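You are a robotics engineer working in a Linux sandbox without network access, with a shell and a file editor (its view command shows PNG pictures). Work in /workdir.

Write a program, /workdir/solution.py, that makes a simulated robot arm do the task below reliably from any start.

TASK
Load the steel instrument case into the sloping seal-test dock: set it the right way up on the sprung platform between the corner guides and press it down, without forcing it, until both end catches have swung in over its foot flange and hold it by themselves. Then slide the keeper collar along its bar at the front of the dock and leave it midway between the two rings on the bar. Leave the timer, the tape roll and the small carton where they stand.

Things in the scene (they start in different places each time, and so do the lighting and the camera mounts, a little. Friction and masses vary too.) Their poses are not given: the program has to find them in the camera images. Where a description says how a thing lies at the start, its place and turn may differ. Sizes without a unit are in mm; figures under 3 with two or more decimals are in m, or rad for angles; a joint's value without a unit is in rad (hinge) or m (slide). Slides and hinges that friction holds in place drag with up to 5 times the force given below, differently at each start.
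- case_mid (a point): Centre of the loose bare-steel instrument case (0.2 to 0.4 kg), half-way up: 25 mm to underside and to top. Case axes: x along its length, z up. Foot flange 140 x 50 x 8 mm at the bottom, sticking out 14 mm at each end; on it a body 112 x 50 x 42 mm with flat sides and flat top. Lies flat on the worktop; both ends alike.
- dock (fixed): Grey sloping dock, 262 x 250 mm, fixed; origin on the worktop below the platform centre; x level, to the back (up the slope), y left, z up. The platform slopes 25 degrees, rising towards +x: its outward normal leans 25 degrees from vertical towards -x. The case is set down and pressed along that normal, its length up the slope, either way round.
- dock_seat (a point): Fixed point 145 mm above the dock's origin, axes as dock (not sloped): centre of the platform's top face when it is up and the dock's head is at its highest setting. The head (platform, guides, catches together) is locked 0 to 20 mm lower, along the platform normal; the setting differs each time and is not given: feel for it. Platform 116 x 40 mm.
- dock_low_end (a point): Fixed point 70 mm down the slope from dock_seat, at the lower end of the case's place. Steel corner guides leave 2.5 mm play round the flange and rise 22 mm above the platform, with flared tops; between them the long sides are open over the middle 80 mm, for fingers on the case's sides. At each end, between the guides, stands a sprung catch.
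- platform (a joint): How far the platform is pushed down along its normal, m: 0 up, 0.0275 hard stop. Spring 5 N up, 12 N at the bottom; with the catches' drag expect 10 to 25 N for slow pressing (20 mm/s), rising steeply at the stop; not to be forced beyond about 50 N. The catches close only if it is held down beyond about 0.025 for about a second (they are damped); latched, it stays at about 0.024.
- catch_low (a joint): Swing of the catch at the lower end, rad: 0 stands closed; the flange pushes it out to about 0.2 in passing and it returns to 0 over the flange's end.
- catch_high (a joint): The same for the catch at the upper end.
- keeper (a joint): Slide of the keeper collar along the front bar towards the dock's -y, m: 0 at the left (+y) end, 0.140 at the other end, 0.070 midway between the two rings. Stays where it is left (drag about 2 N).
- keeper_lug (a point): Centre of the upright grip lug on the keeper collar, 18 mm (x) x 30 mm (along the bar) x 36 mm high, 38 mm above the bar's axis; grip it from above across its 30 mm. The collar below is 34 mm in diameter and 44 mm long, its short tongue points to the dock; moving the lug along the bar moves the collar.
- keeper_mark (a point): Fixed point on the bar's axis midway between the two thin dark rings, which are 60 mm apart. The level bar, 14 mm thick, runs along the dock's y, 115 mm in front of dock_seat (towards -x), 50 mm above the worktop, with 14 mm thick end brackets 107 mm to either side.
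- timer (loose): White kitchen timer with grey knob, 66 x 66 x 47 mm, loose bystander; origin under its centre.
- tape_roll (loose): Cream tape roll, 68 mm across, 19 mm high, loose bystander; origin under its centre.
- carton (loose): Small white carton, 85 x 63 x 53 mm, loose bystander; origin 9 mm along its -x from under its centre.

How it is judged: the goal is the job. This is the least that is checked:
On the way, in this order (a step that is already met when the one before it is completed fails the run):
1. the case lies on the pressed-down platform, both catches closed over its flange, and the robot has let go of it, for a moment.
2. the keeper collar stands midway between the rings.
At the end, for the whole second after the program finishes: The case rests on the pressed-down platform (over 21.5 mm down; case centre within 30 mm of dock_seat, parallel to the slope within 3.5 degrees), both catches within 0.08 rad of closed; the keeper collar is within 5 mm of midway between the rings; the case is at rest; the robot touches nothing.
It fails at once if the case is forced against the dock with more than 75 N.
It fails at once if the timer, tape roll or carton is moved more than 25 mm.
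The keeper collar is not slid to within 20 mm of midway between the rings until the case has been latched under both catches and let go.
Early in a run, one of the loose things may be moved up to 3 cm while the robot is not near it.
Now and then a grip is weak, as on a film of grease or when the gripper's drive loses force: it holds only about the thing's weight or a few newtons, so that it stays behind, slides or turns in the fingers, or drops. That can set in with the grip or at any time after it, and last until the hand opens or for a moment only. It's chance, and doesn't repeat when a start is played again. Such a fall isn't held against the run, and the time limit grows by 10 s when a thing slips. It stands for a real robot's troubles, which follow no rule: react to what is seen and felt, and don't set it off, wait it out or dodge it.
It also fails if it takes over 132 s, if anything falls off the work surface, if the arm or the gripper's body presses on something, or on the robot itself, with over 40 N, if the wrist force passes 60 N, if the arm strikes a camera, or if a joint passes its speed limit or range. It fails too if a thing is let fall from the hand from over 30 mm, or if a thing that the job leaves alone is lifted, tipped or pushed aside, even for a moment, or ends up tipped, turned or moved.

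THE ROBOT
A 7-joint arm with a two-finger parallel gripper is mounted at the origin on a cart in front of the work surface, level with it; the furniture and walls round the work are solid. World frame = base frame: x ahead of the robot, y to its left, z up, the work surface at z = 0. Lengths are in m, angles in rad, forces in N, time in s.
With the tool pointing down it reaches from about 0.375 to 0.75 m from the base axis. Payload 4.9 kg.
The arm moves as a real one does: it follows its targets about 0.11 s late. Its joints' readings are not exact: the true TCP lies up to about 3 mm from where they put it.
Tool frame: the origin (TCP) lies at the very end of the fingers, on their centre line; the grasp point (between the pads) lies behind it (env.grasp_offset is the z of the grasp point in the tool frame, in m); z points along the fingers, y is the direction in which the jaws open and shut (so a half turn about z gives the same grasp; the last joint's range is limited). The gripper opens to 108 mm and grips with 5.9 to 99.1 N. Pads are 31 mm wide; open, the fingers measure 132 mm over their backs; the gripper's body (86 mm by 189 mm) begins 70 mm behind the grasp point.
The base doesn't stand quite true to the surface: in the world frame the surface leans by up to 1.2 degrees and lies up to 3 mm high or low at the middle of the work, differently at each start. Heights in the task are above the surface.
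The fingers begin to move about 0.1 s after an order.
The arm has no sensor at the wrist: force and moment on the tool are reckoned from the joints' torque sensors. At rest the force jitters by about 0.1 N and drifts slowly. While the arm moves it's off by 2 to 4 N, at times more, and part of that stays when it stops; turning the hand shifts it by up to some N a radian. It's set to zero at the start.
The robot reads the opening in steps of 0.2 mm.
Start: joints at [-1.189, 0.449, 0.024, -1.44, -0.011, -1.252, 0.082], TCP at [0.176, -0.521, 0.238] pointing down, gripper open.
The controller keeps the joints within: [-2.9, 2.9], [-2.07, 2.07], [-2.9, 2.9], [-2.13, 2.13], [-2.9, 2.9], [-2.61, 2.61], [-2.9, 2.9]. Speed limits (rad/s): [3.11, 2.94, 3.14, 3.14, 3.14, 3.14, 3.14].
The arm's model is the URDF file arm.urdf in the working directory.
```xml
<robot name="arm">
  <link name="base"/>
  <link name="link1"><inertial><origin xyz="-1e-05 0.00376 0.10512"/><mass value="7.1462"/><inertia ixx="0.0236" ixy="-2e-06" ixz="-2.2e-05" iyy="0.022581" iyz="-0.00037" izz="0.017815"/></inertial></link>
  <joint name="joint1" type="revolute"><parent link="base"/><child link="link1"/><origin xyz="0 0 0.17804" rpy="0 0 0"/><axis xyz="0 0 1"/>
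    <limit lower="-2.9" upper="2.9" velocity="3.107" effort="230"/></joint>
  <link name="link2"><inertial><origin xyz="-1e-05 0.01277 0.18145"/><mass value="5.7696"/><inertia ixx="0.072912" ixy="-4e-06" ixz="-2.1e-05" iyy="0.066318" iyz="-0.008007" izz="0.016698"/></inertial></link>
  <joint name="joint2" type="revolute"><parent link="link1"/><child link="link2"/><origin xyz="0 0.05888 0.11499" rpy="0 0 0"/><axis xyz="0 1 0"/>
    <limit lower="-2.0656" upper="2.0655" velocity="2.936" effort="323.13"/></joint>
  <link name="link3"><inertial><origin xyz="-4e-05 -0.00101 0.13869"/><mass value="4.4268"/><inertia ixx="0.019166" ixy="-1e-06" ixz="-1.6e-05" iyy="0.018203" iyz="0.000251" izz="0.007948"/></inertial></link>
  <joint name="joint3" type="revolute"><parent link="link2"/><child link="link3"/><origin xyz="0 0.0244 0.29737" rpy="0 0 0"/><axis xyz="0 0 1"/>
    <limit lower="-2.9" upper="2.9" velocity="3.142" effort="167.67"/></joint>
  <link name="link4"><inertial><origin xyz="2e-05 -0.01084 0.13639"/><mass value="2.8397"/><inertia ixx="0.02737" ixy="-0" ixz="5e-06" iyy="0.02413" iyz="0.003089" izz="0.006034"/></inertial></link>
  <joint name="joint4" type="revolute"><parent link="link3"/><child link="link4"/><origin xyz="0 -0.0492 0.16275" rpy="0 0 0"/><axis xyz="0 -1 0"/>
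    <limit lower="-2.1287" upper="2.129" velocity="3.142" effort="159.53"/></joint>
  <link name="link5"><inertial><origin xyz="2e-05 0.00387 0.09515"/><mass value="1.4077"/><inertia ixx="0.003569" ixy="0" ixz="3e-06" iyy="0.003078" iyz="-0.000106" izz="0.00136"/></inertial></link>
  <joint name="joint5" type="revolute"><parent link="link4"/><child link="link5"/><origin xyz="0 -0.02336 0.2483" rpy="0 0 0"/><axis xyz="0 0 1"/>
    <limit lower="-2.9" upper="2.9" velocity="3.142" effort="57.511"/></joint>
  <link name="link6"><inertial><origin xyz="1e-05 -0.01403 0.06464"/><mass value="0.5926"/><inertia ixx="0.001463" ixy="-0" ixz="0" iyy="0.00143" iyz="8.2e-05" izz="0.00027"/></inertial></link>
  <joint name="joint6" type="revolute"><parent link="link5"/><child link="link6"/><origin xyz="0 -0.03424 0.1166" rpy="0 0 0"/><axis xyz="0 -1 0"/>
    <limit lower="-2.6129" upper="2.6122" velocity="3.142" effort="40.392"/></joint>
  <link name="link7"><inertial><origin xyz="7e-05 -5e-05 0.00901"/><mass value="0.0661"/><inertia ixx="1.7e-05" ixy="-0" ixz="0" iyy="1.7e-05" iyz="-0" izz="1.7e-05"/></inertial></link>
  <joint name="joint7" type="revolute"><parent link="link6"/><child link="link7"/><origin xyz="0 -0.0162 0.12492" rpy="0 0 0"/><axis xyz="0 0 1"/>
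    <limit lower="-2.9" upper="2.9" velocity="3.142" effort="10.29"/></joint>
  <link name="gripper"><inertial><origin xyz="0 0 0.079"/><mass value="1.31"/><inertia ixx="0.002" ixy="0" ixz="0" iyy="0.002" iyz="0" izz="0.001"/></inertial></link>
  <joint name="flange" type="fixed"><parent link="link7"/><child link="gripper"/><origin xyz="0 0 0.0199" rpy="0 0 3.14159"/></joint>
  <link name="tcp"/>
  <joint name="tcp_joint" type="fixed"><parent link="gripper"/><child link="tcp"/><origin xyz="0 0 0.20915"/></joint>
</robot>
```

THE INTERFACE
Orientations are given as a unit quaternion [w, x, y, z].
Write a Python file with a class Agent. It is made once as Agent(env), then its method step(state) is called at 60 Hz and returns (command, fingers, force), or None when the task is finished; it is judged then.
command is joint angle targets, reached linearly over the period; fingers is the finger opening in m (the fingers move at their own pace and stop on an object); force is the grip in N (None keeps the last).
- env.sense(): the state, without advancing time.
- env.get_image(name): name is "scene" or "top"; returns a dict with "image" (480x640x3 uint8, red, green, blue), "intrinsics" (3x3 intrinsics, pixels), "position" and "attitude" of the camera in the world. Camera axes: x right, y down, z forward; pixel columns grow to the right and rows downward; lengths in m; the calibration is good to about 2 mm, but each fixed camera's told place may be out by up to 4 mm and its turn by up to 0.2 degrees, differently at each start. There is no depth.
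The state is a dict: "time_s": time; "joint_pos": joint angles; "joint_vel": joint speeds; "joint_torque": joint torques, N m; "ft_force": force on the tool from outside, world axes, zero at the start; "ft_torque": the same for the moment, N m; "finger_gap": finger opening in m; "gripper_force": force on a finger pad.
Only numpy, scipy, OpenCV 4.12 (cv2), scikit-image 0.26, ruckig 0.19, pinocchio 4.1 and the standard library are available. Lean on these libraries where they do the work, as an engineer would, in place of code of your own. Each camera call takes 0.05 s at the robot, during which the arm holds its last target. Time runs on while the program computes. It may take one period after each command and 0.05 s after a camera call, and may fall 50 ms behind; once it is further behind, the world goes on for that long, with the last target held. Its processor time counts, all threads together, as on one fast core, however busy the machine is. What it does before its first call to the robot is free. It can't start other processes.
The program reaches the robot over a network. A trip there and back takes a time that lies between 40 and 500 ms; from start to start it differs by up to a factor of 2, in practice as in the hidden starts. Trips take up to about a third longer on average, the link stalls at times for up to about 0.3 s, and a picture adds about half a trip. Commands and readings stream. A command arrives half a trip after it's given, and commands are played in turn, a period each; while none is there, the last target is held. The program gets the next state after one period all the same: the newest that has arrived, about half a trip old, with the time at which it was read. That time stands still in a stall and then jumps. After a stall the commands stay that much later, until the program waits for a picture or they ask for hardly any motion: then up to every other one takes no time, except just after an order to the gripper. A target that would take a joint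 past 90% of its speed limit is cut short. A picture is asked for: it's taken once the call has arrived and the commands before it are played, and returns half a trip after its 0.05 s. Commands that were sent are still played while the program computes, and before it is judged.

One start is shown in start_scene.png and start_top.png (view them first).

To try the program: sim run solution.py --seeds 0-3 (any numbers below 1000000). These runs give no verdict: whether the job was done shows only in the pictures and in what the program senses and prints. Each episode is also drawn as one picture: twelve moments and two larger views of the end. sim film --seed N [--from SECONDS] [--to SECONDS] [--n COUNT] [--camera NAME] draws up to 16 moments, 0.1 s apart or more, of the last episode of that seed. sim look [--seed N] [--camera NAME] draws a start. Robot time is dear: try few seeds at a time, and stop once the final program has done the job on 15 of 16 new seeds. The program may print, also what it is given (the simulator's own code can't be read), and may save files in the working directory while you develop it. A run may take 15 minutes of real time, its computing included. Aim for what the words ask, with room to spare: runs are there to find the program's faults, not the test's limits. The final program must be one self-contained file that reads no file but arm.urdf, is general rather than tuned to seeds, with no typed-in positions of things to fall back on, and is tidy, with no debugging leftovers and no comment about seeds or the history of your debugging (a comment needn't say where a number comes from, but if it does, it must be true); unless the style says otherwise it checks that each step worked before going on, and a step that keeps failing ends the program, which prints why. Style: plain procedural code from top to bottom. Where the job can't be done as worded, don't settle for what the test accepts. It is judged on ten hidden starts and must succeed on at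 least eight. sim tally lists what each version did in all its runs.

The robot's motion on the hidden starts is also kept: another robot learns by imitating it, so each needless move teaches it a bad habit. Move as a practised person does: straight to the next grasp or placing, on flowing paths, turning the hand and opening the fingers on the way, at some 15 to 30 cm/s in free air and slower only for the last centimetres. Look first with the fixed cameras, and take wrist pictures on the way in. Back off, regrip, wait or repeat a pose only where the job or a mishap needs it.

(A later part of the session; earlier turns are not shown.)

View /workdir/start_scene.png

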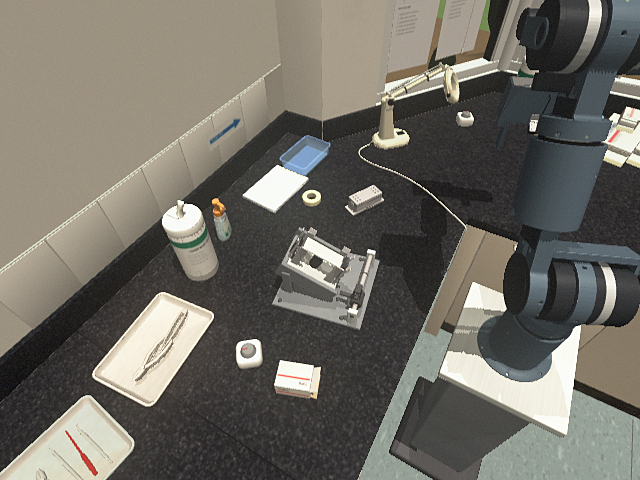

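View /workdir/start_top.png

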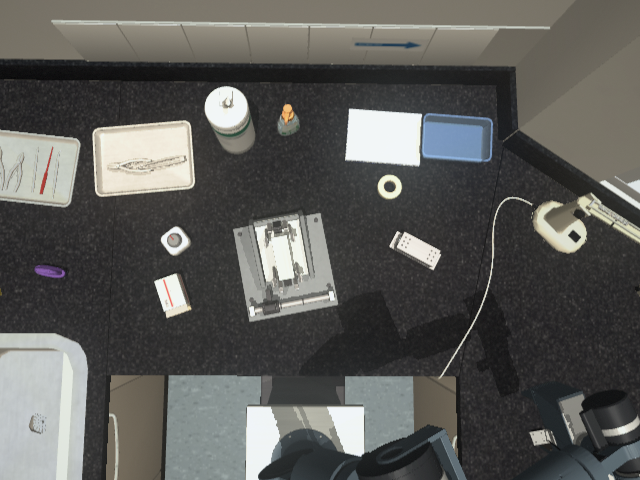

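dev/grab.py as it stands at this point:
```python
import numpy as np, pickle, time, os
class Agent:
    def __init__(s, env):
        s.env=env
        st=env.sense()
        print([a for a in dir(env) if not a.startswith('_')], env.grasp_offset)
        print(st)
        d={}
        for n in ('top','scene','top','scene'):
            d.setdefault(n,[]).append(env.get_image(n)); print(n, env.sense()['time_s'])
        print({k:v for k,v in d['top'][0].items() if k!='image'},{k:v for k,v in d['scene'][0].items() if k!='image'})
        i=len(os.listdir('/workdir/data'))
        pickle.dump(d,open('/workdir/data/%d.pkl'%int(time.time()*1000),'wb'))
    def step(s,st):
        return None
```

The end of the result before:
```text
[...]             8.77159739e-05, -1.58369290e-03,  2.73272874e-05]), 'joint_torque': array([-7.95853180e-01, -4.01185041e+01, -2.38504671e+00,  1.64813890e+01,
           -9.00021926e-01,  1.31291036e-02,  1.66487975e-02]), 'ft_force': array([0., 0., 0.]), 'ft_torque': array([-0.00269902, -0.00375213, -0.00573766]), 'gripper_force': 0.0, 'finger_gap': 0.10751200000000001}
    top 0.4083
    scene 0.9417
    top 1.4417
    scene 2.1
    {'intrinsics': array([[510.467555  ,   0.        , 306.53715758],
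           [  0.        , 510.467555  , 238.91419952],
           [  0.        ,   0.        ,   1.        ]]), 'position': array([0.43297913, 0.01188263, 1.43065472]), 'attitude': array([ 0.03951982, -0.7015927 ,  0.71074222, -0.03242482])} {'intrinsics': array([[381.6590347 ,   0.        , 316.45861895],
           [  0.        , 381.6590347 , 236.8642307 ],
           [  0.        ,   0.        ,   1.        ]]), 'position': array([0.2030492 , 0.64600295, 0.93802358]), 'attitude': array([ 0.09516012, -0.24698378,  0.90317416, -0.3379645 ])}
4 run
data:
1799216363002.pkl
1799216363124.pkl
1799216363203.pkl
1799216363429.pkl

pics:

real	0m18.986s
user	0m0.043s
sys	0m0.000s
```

```bash
cd /workdir; sed -i "s/for n in ('top','scene','top','scene')/for n in ('top','scene')/; /print/{/sense()\['time_s'\]/!d}" dev/grab.py; sim run dev/grab.py --seeds 4-23 | grep -c ran; ls data pics; cat > dev/common.py <<'E'
import numpy as np, pickle, glob, cv2
def load():
    return [pickle.load(open(f,'rb')) for f in sorted(glob.glob('/workdir/data/*.pkl'))]
E
cd dev; python3 -c "
from common import *
D=load()
for n in ('top','scene'):
  for k in range(2):
    ims=[d[n][0]['image'][:,:,::-1] for d in D[k*12:k*12+12]]
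    cv2.imwrite('/tmp/%s%d.png'%(n,k),np.vstack([np.hstack(ims[i*3:i*3+3]) for i in range(4)]))
d=D[0]; print(np.std(d['top'][0]['image'].astype(float)-d['top'][1]['image']))
"
```

View /tmp/top0.png

View /tmp/scene0.png

View /tmp/top1.png

```text
20
data:
1799216363002.pkl
1799216363124.pkl
1799216363203.pkl
1799216363429.pkl
1799216388553.pkl
1799216388625.pkl
1799216388637.pkl
1799216388677.pkl
1799216402121.pkl
1799216403108.pkl
1799216403324.pkl
1799216405630.pkl
1799216410662.pkl
1799216413662.pkl
1799216414414.pkl
1799216416980.pkl
1799216419204.pkl
1799216421114.pkl
1799216422905.pkl
1799216424527.pkl
1799216427227.pkl
1799216428928.pkl
1799216431735.pkl
1799216432496.pkl

pics:
0.9435165586161768
```

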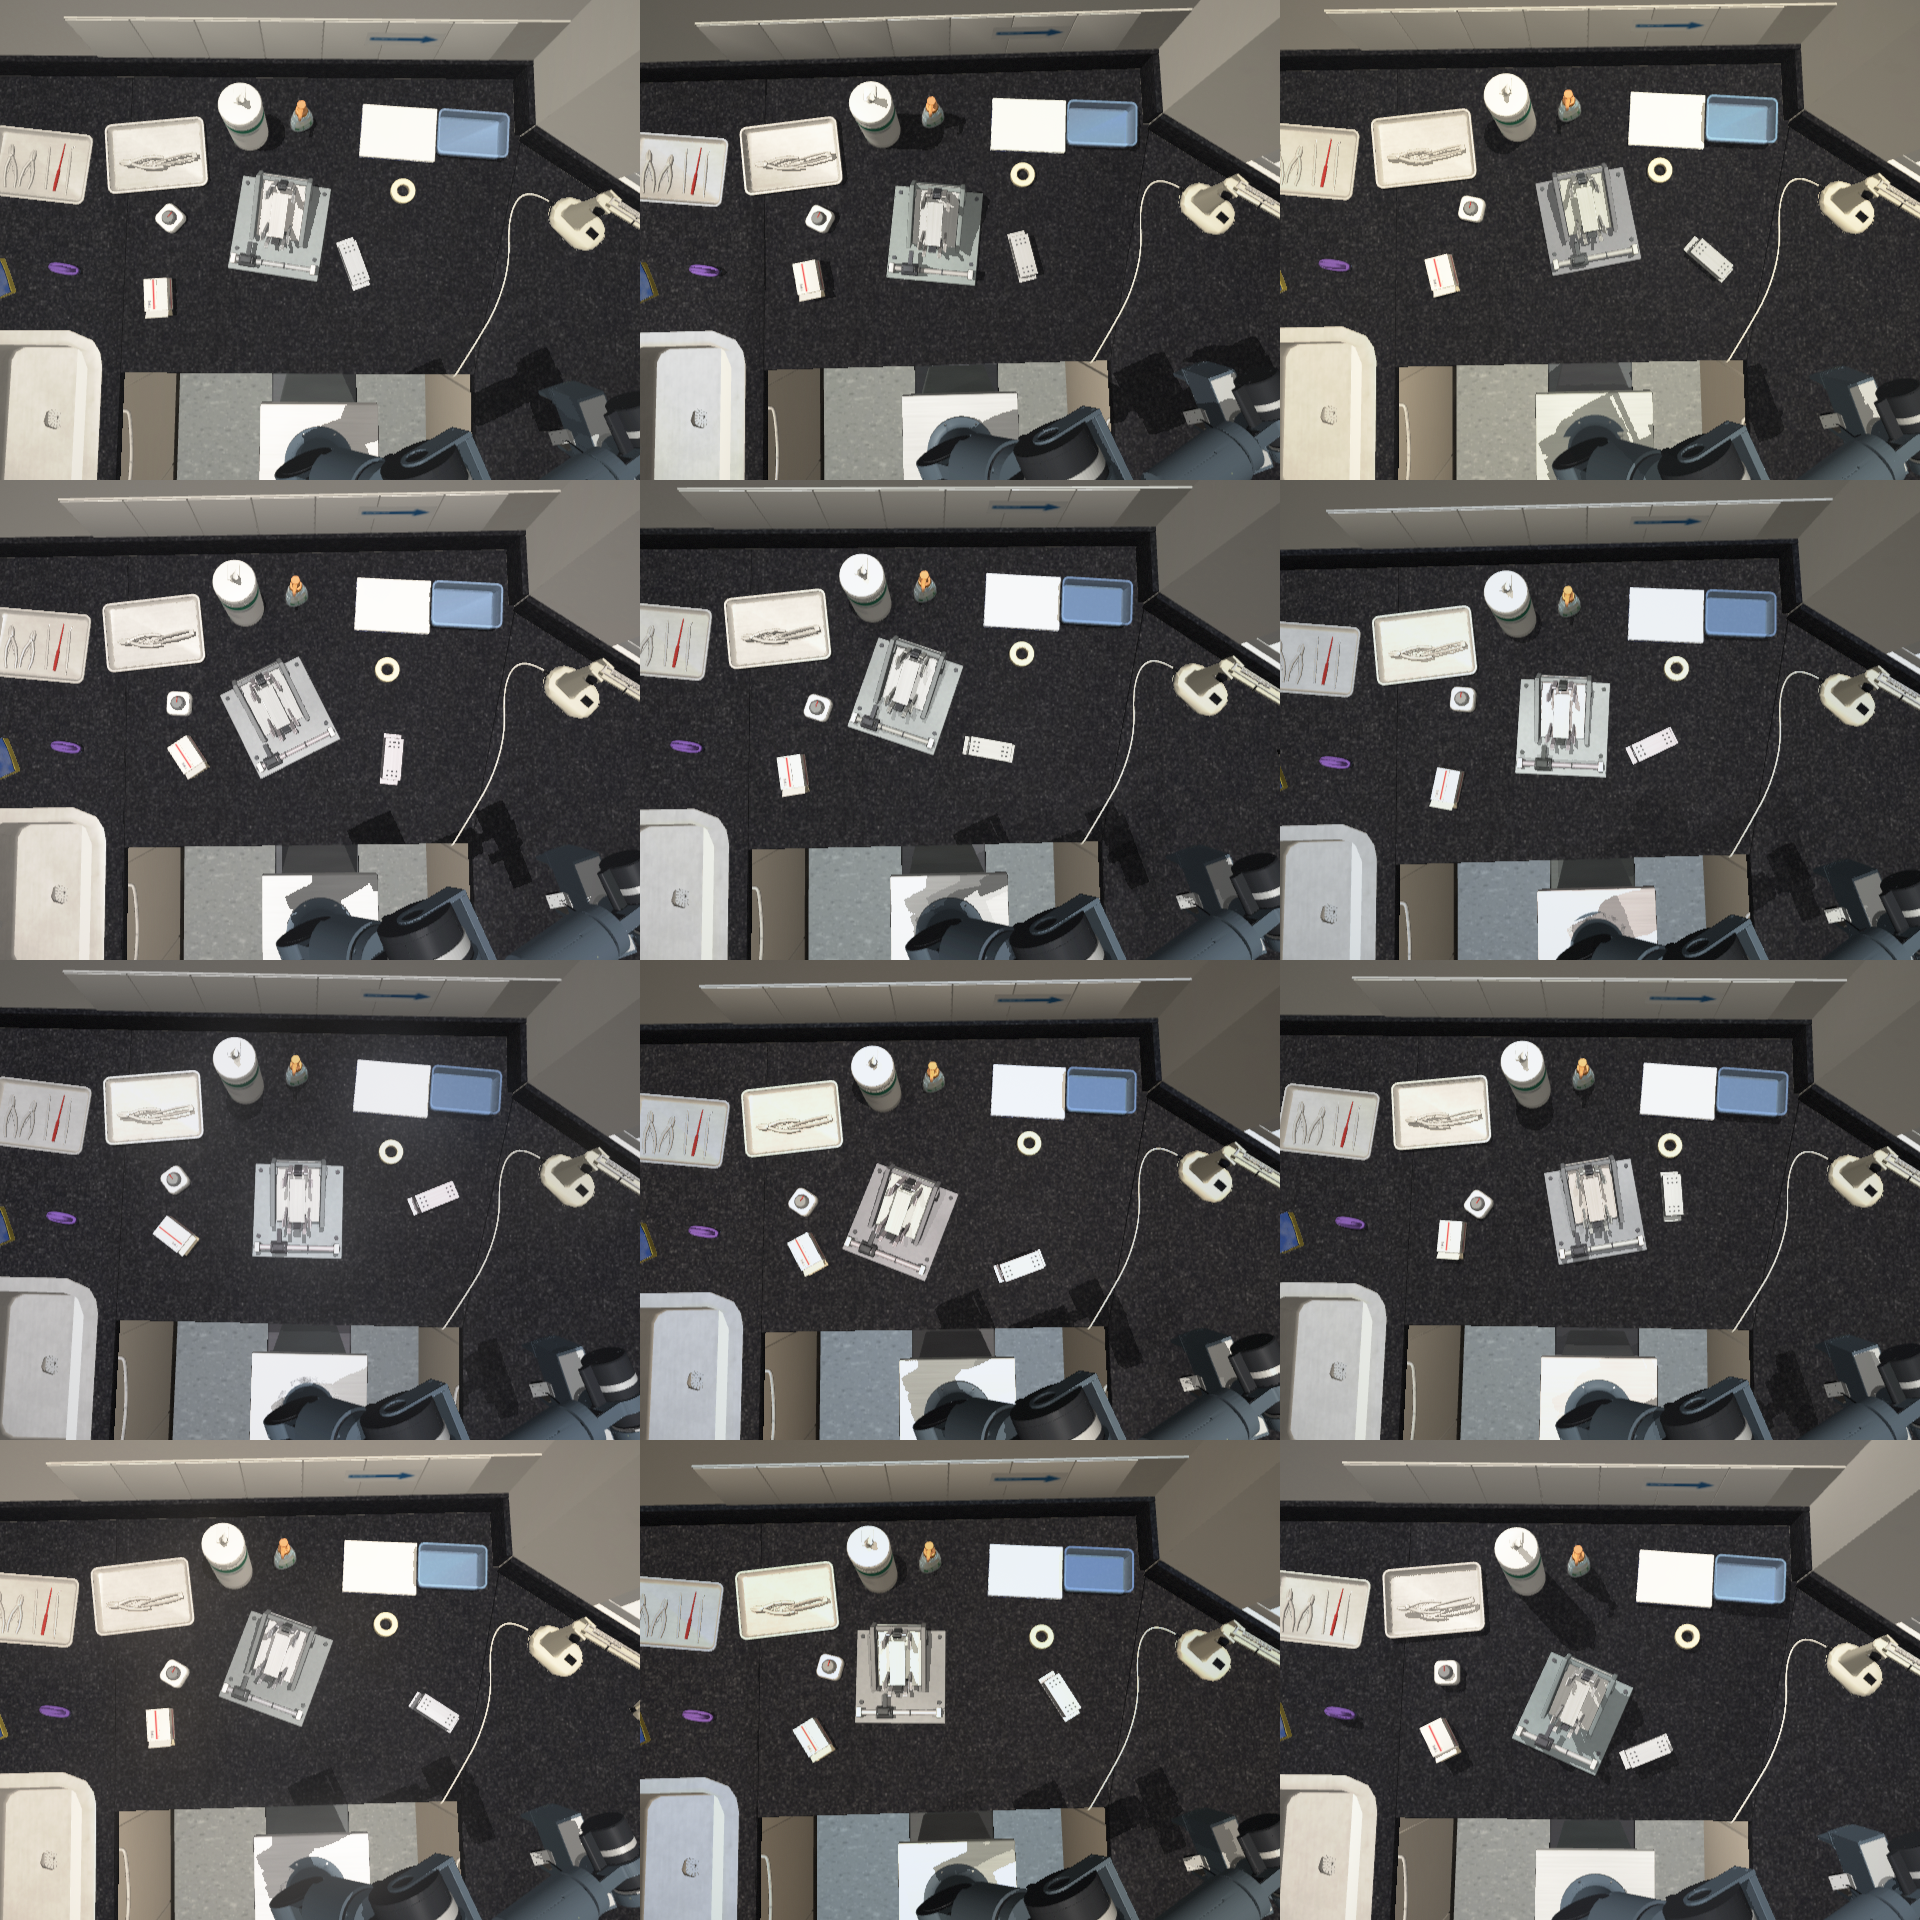

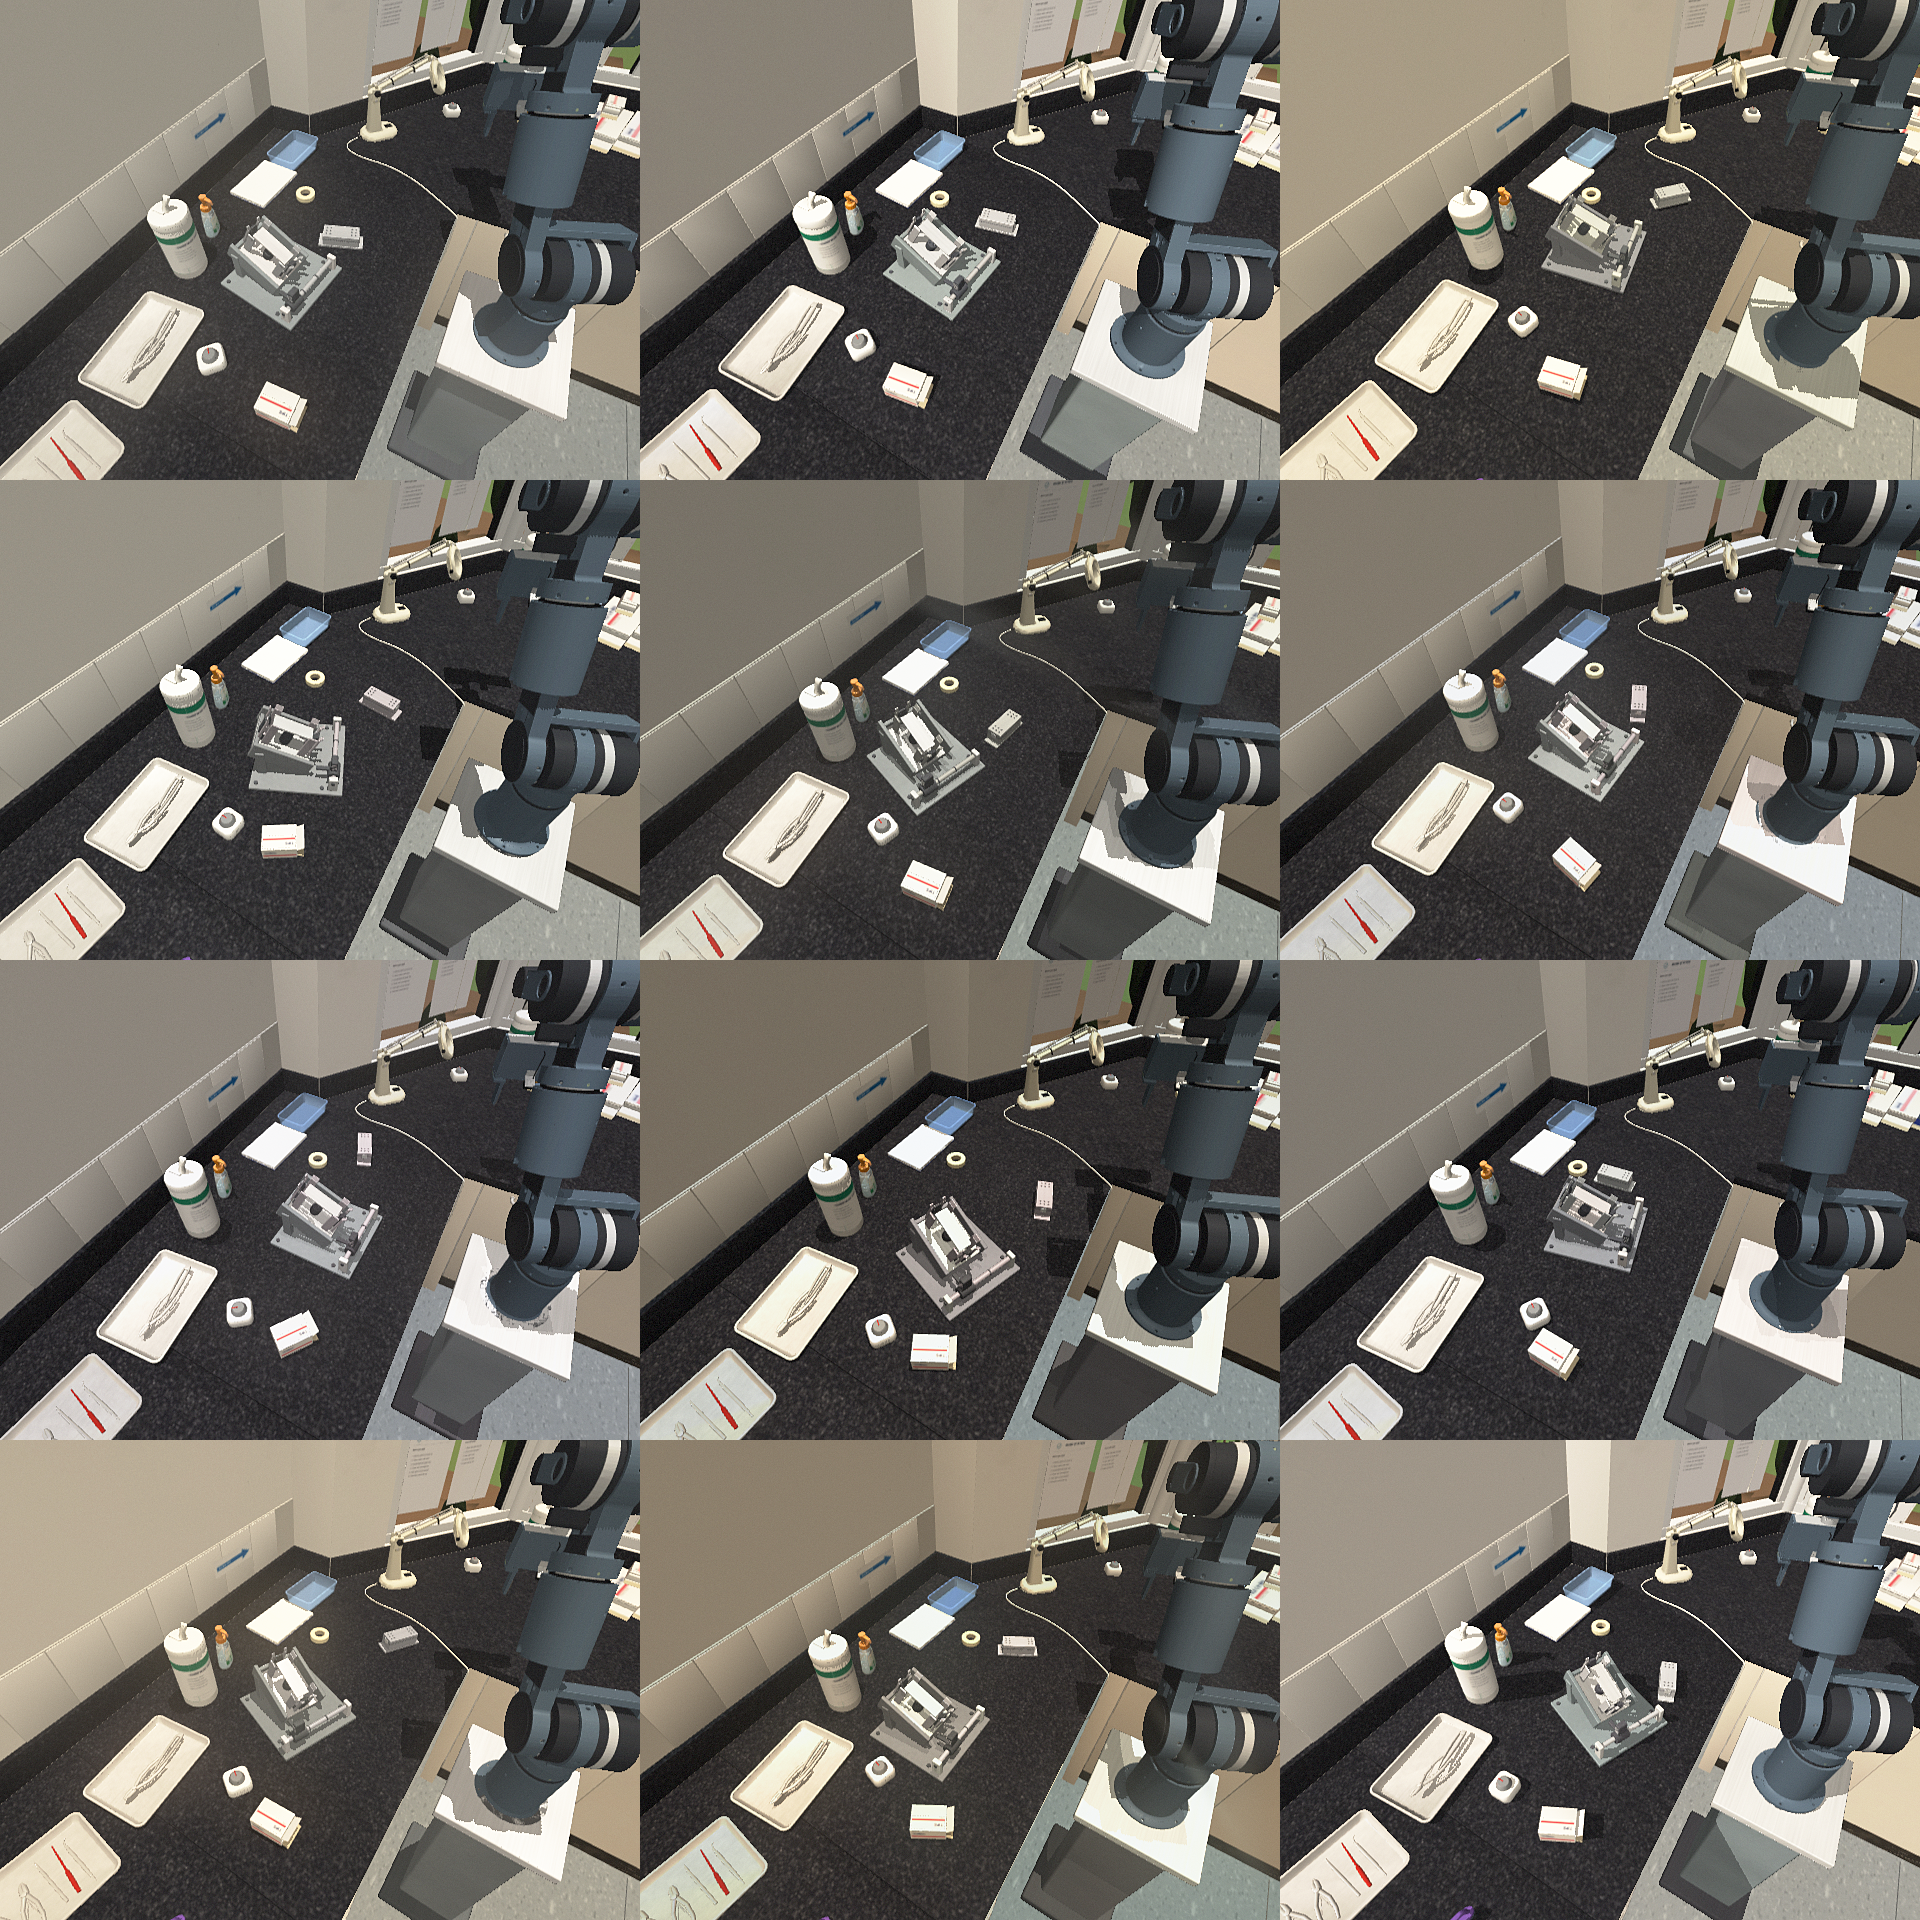

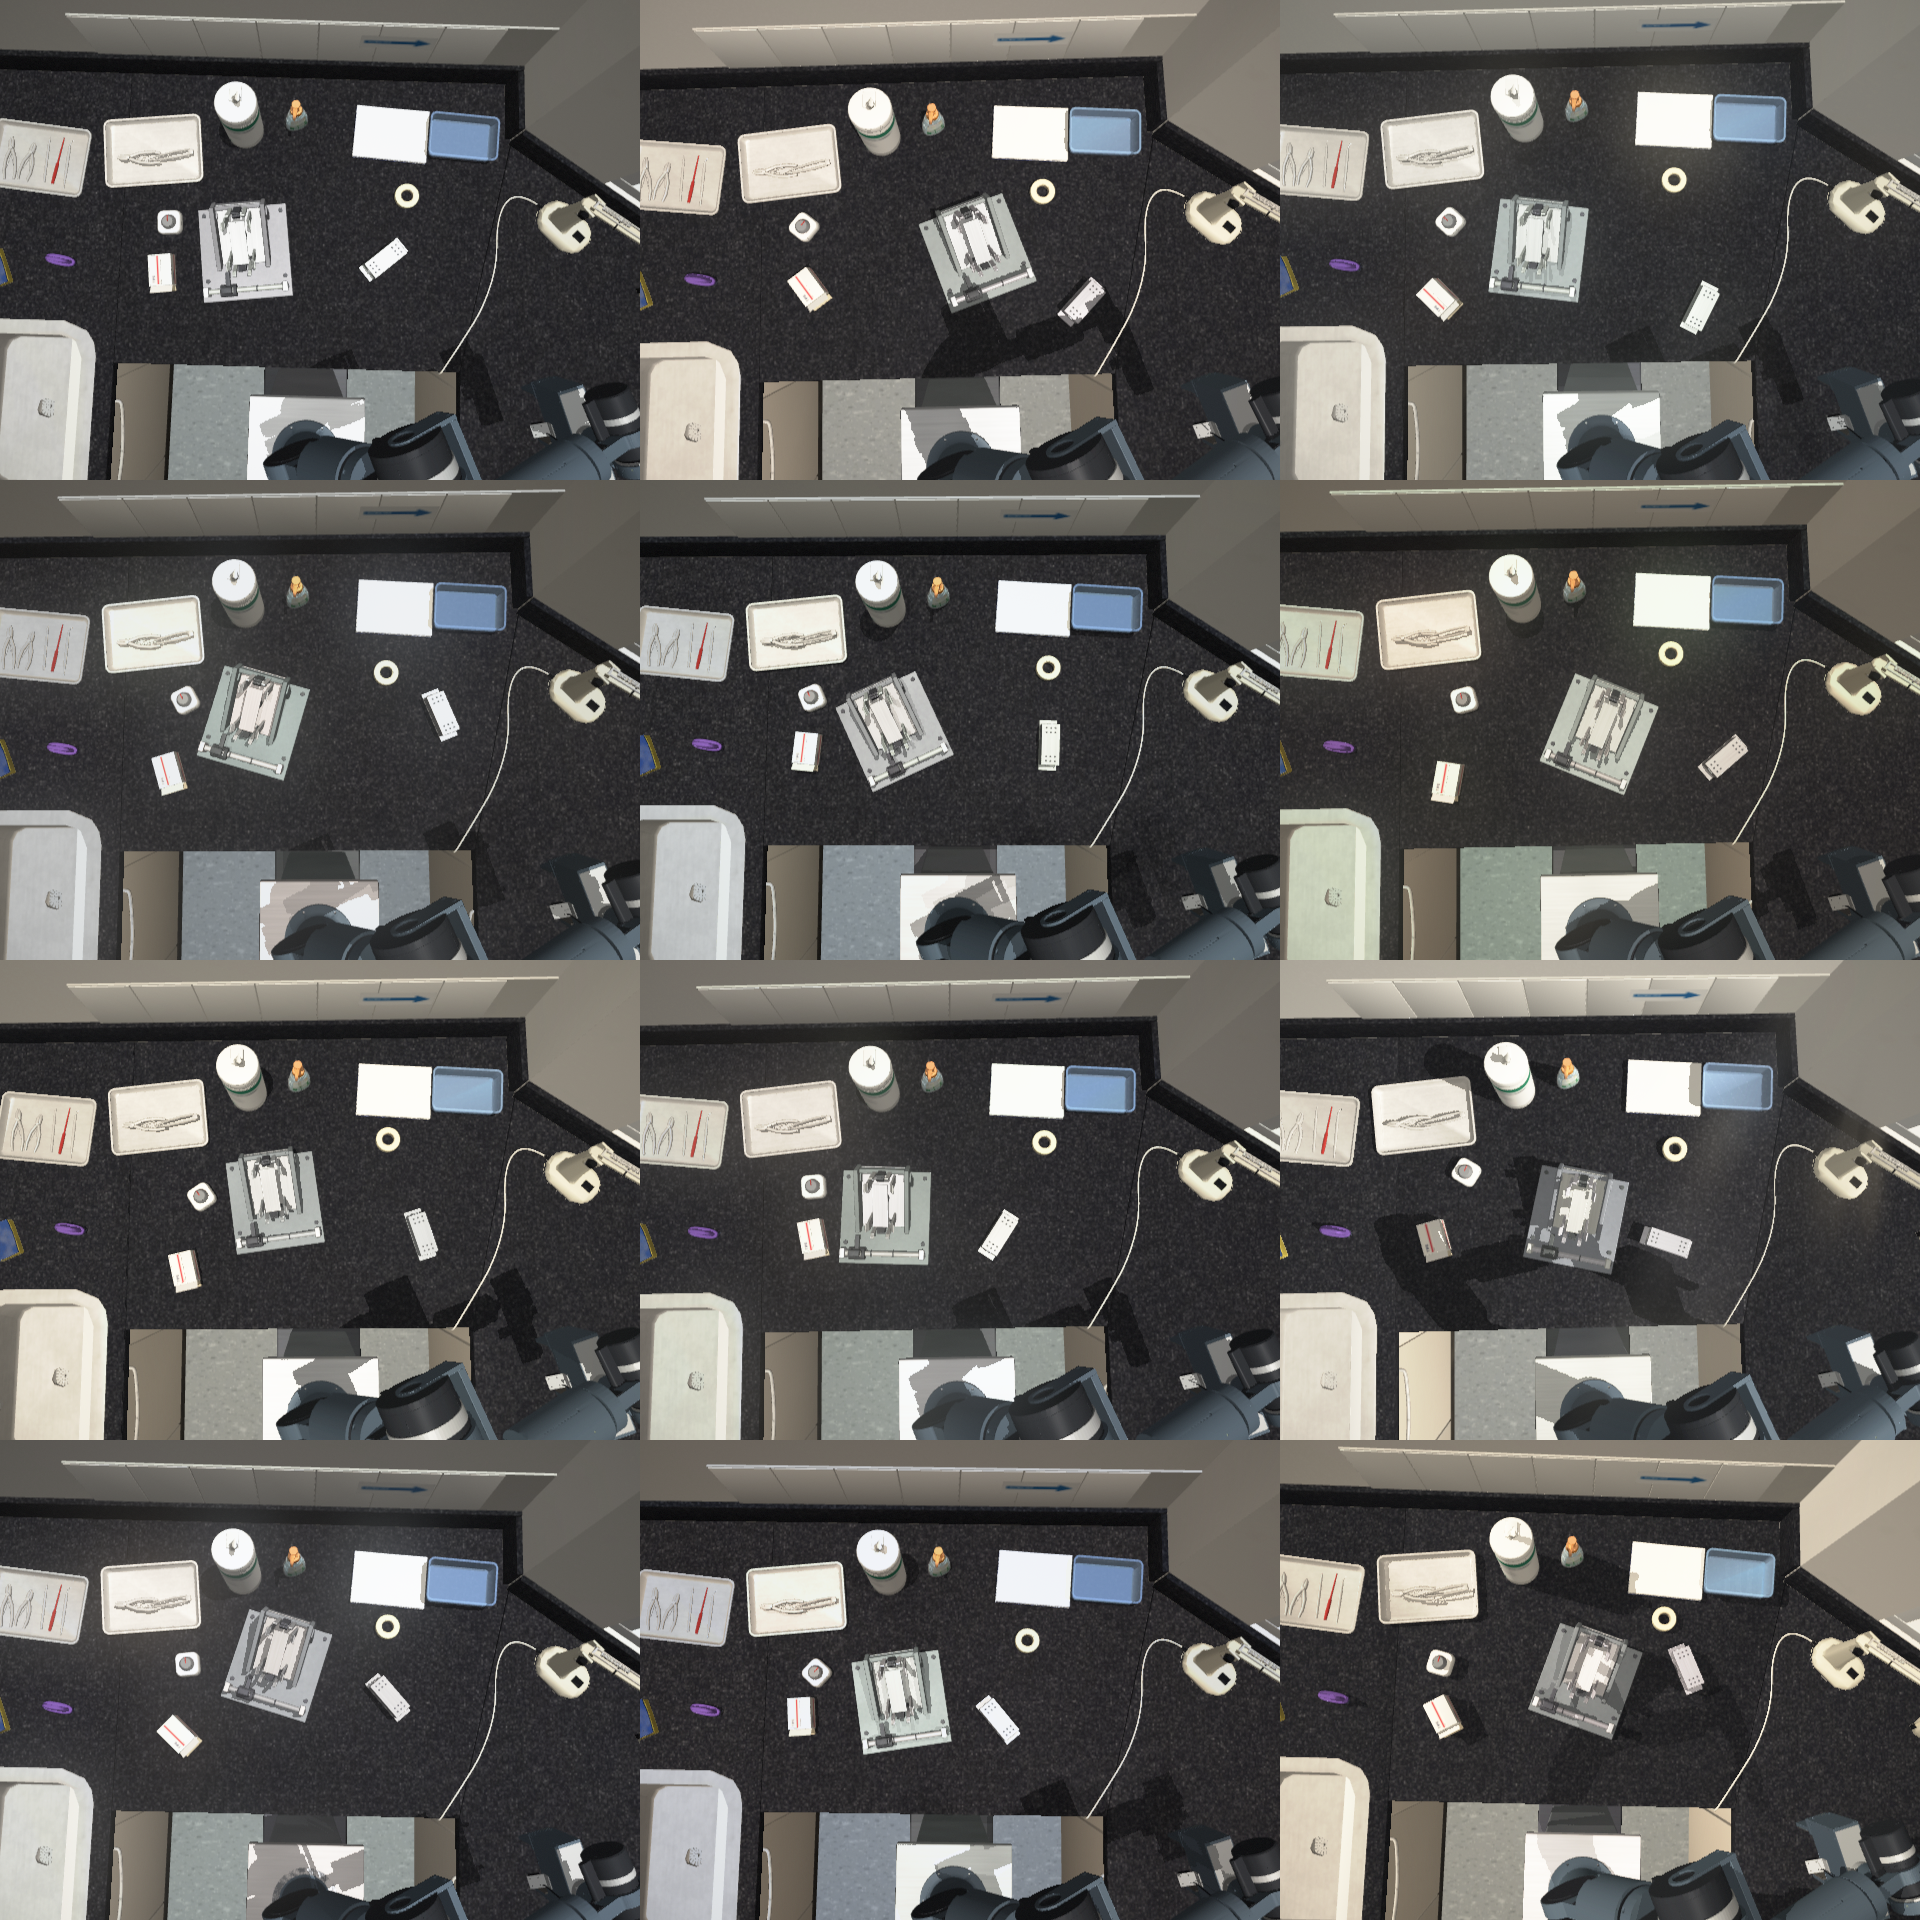

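```bash
cd /workdir; sim look --seed 3; sim look --seed 3 --camera foo; sim film --seed 3 --n 2; ls -la pics; python3 -c "
import cv2,glob
for f in glob.glob('pics/*'): print(f,cv2.imread(f).shape)"
```

```bash
cd /workdir/dev; cat >> common.py <<'E'
from scipy.spatial.transform import Rotation as Rot
def cam(im):
    w,x,y,z=im['attitude']; return im['intrinsics'],Rot.from_quat([x,y,z,w]).as_matrix(),im['position']
def proj(im,P):
    K,R,p=cam(im); c=(P-p)@R; return c[...,:2]/c[...,2:]*K[0,0]+K[:2,2]
def back(im,uv,z):
    K,R,p=cam(im); uv=np.asarray(uv,float); d=np.concatenate([(uv-K[:2,2])/K[0,0],np.ones(uv.shape[:-1]+(1,))],-1)@R.T
    return p+d*((z-p[2])/d[...,2:])
E
python3 -c "
from common import *
D=load()
out=[];out2=[]
for i,d in enumerate(D):
    im=d['top'][0]; g=cv2.GaussianBlur(im['image'].mean(2),(0,0),1)
    m=(g>58).astype('u1'); m=cv2.morphologyEx(m,cv2.MORPH_OPEN,np.ones((3,3)))
    n,l=cv2.connectedComponents(m); k=np.bincount(l[200:260,250:310].ravel())[1:].argmax()+1
    v,u=np.nonzero(l==k); P=back(im,np.c_[u,v],0.008)
    r=cv2.minAreaRect(P[:,:2].astype('f4')); print(i,np.round(r[0],3),np.round(r[1],3),round(r[2],1))
    for n,o in (('top',out),('scene',out2)):
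      c=proj(d[n][0],np.array([*r[0],0.06])).astype(int)
      o.append(cv2.resize(d[n][0]['image'][c[1]-65:c[1]+65,c[0]-65:c[0]+65,::-1],None,fx=5,fy=5,interpolation=cv2.INTER_CUBIC))
s=[3,4,5,7,9,16]
cv2.imwrite('/tmp/a.png',np.vstack([np.hstack([out[i] for i in s[:3]]),np.hstack([out2[i] for i in s[:3]]),np.hstack([out2[i] for i in s[3:]])]))
"
```

View /tmp/a.png

```text
picture: /workdir/pics/look_1.png
picture: /workdir/pics/part_0_3.png
total 864
drwxr-xr-x 2 agent agent   4096 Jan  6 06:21 .
drwxr-xr-x 5 agent agent   4096 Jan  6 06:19 ..
-rw-r--r-- 1 agent agent 565776 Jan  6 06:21 look_1.png
-rw-r--r-- 1 agent agent 303160 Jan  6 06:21 part_0_3.png
pics/part_0_3.png (450, 1200, 3)
pics/look_1.png (480, 640, 3)
refused: cameras: scene, top
```

```text
0 [0.64  0.112] [0.262 0.291] 81.6
1 [0.603 0.057] [0.256 0.287] 83.4
2 [0.626 0.015] [0.289 0.261] 10.0
3 [0.594 0.106] [0.291 0.259] 25.5
4 [0.65  0.109] [0.259 0.29 ] 70.3
5 [0.591 0.079] [0.259 0.286] 85.9
6 [0.538 0.032] [0.331 0.348] 83.8
7 [0.536 0.15 ] [0.26  0.282] 68.1
8 [0.566 0.019] [0.286 0.257] 10.4
9 [0.702 0.265] [0.643 0.643] 19.2
10 [0.613 0.142] [0.257 0.29 ] 87.9
11 [0.519 0.062] [0.256 0.282] 66.5
12 [0.554 0.191] [0.286 0.256] 6.1
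13 [ 0.57  -0.053] [0.284 0.259] 19.8
14 [0.73  0.458] [0.882 0.667] 89.9
15 [0.686 0.46 ] [0.658 0.864] 9.4
16 [0.555 0.178] [0.291 0.258] 24.7
17 [ 0.532 -0.016] [0.276 0.296] 67.0
18 [0.592 0.129] [0.29  0.259] 7.5
19 [0.668 0.478] [0.671 0.816] 11.2
20 [0.533 0.026] [0.263 0.288] 77.5
21 [0.775 0.161] [0.675 1.441] 14.4
22 [0.547 0.155] [0.287 0.259] 9.2
23 [0.586 0.002] [0.257 0.287] 71.6
```

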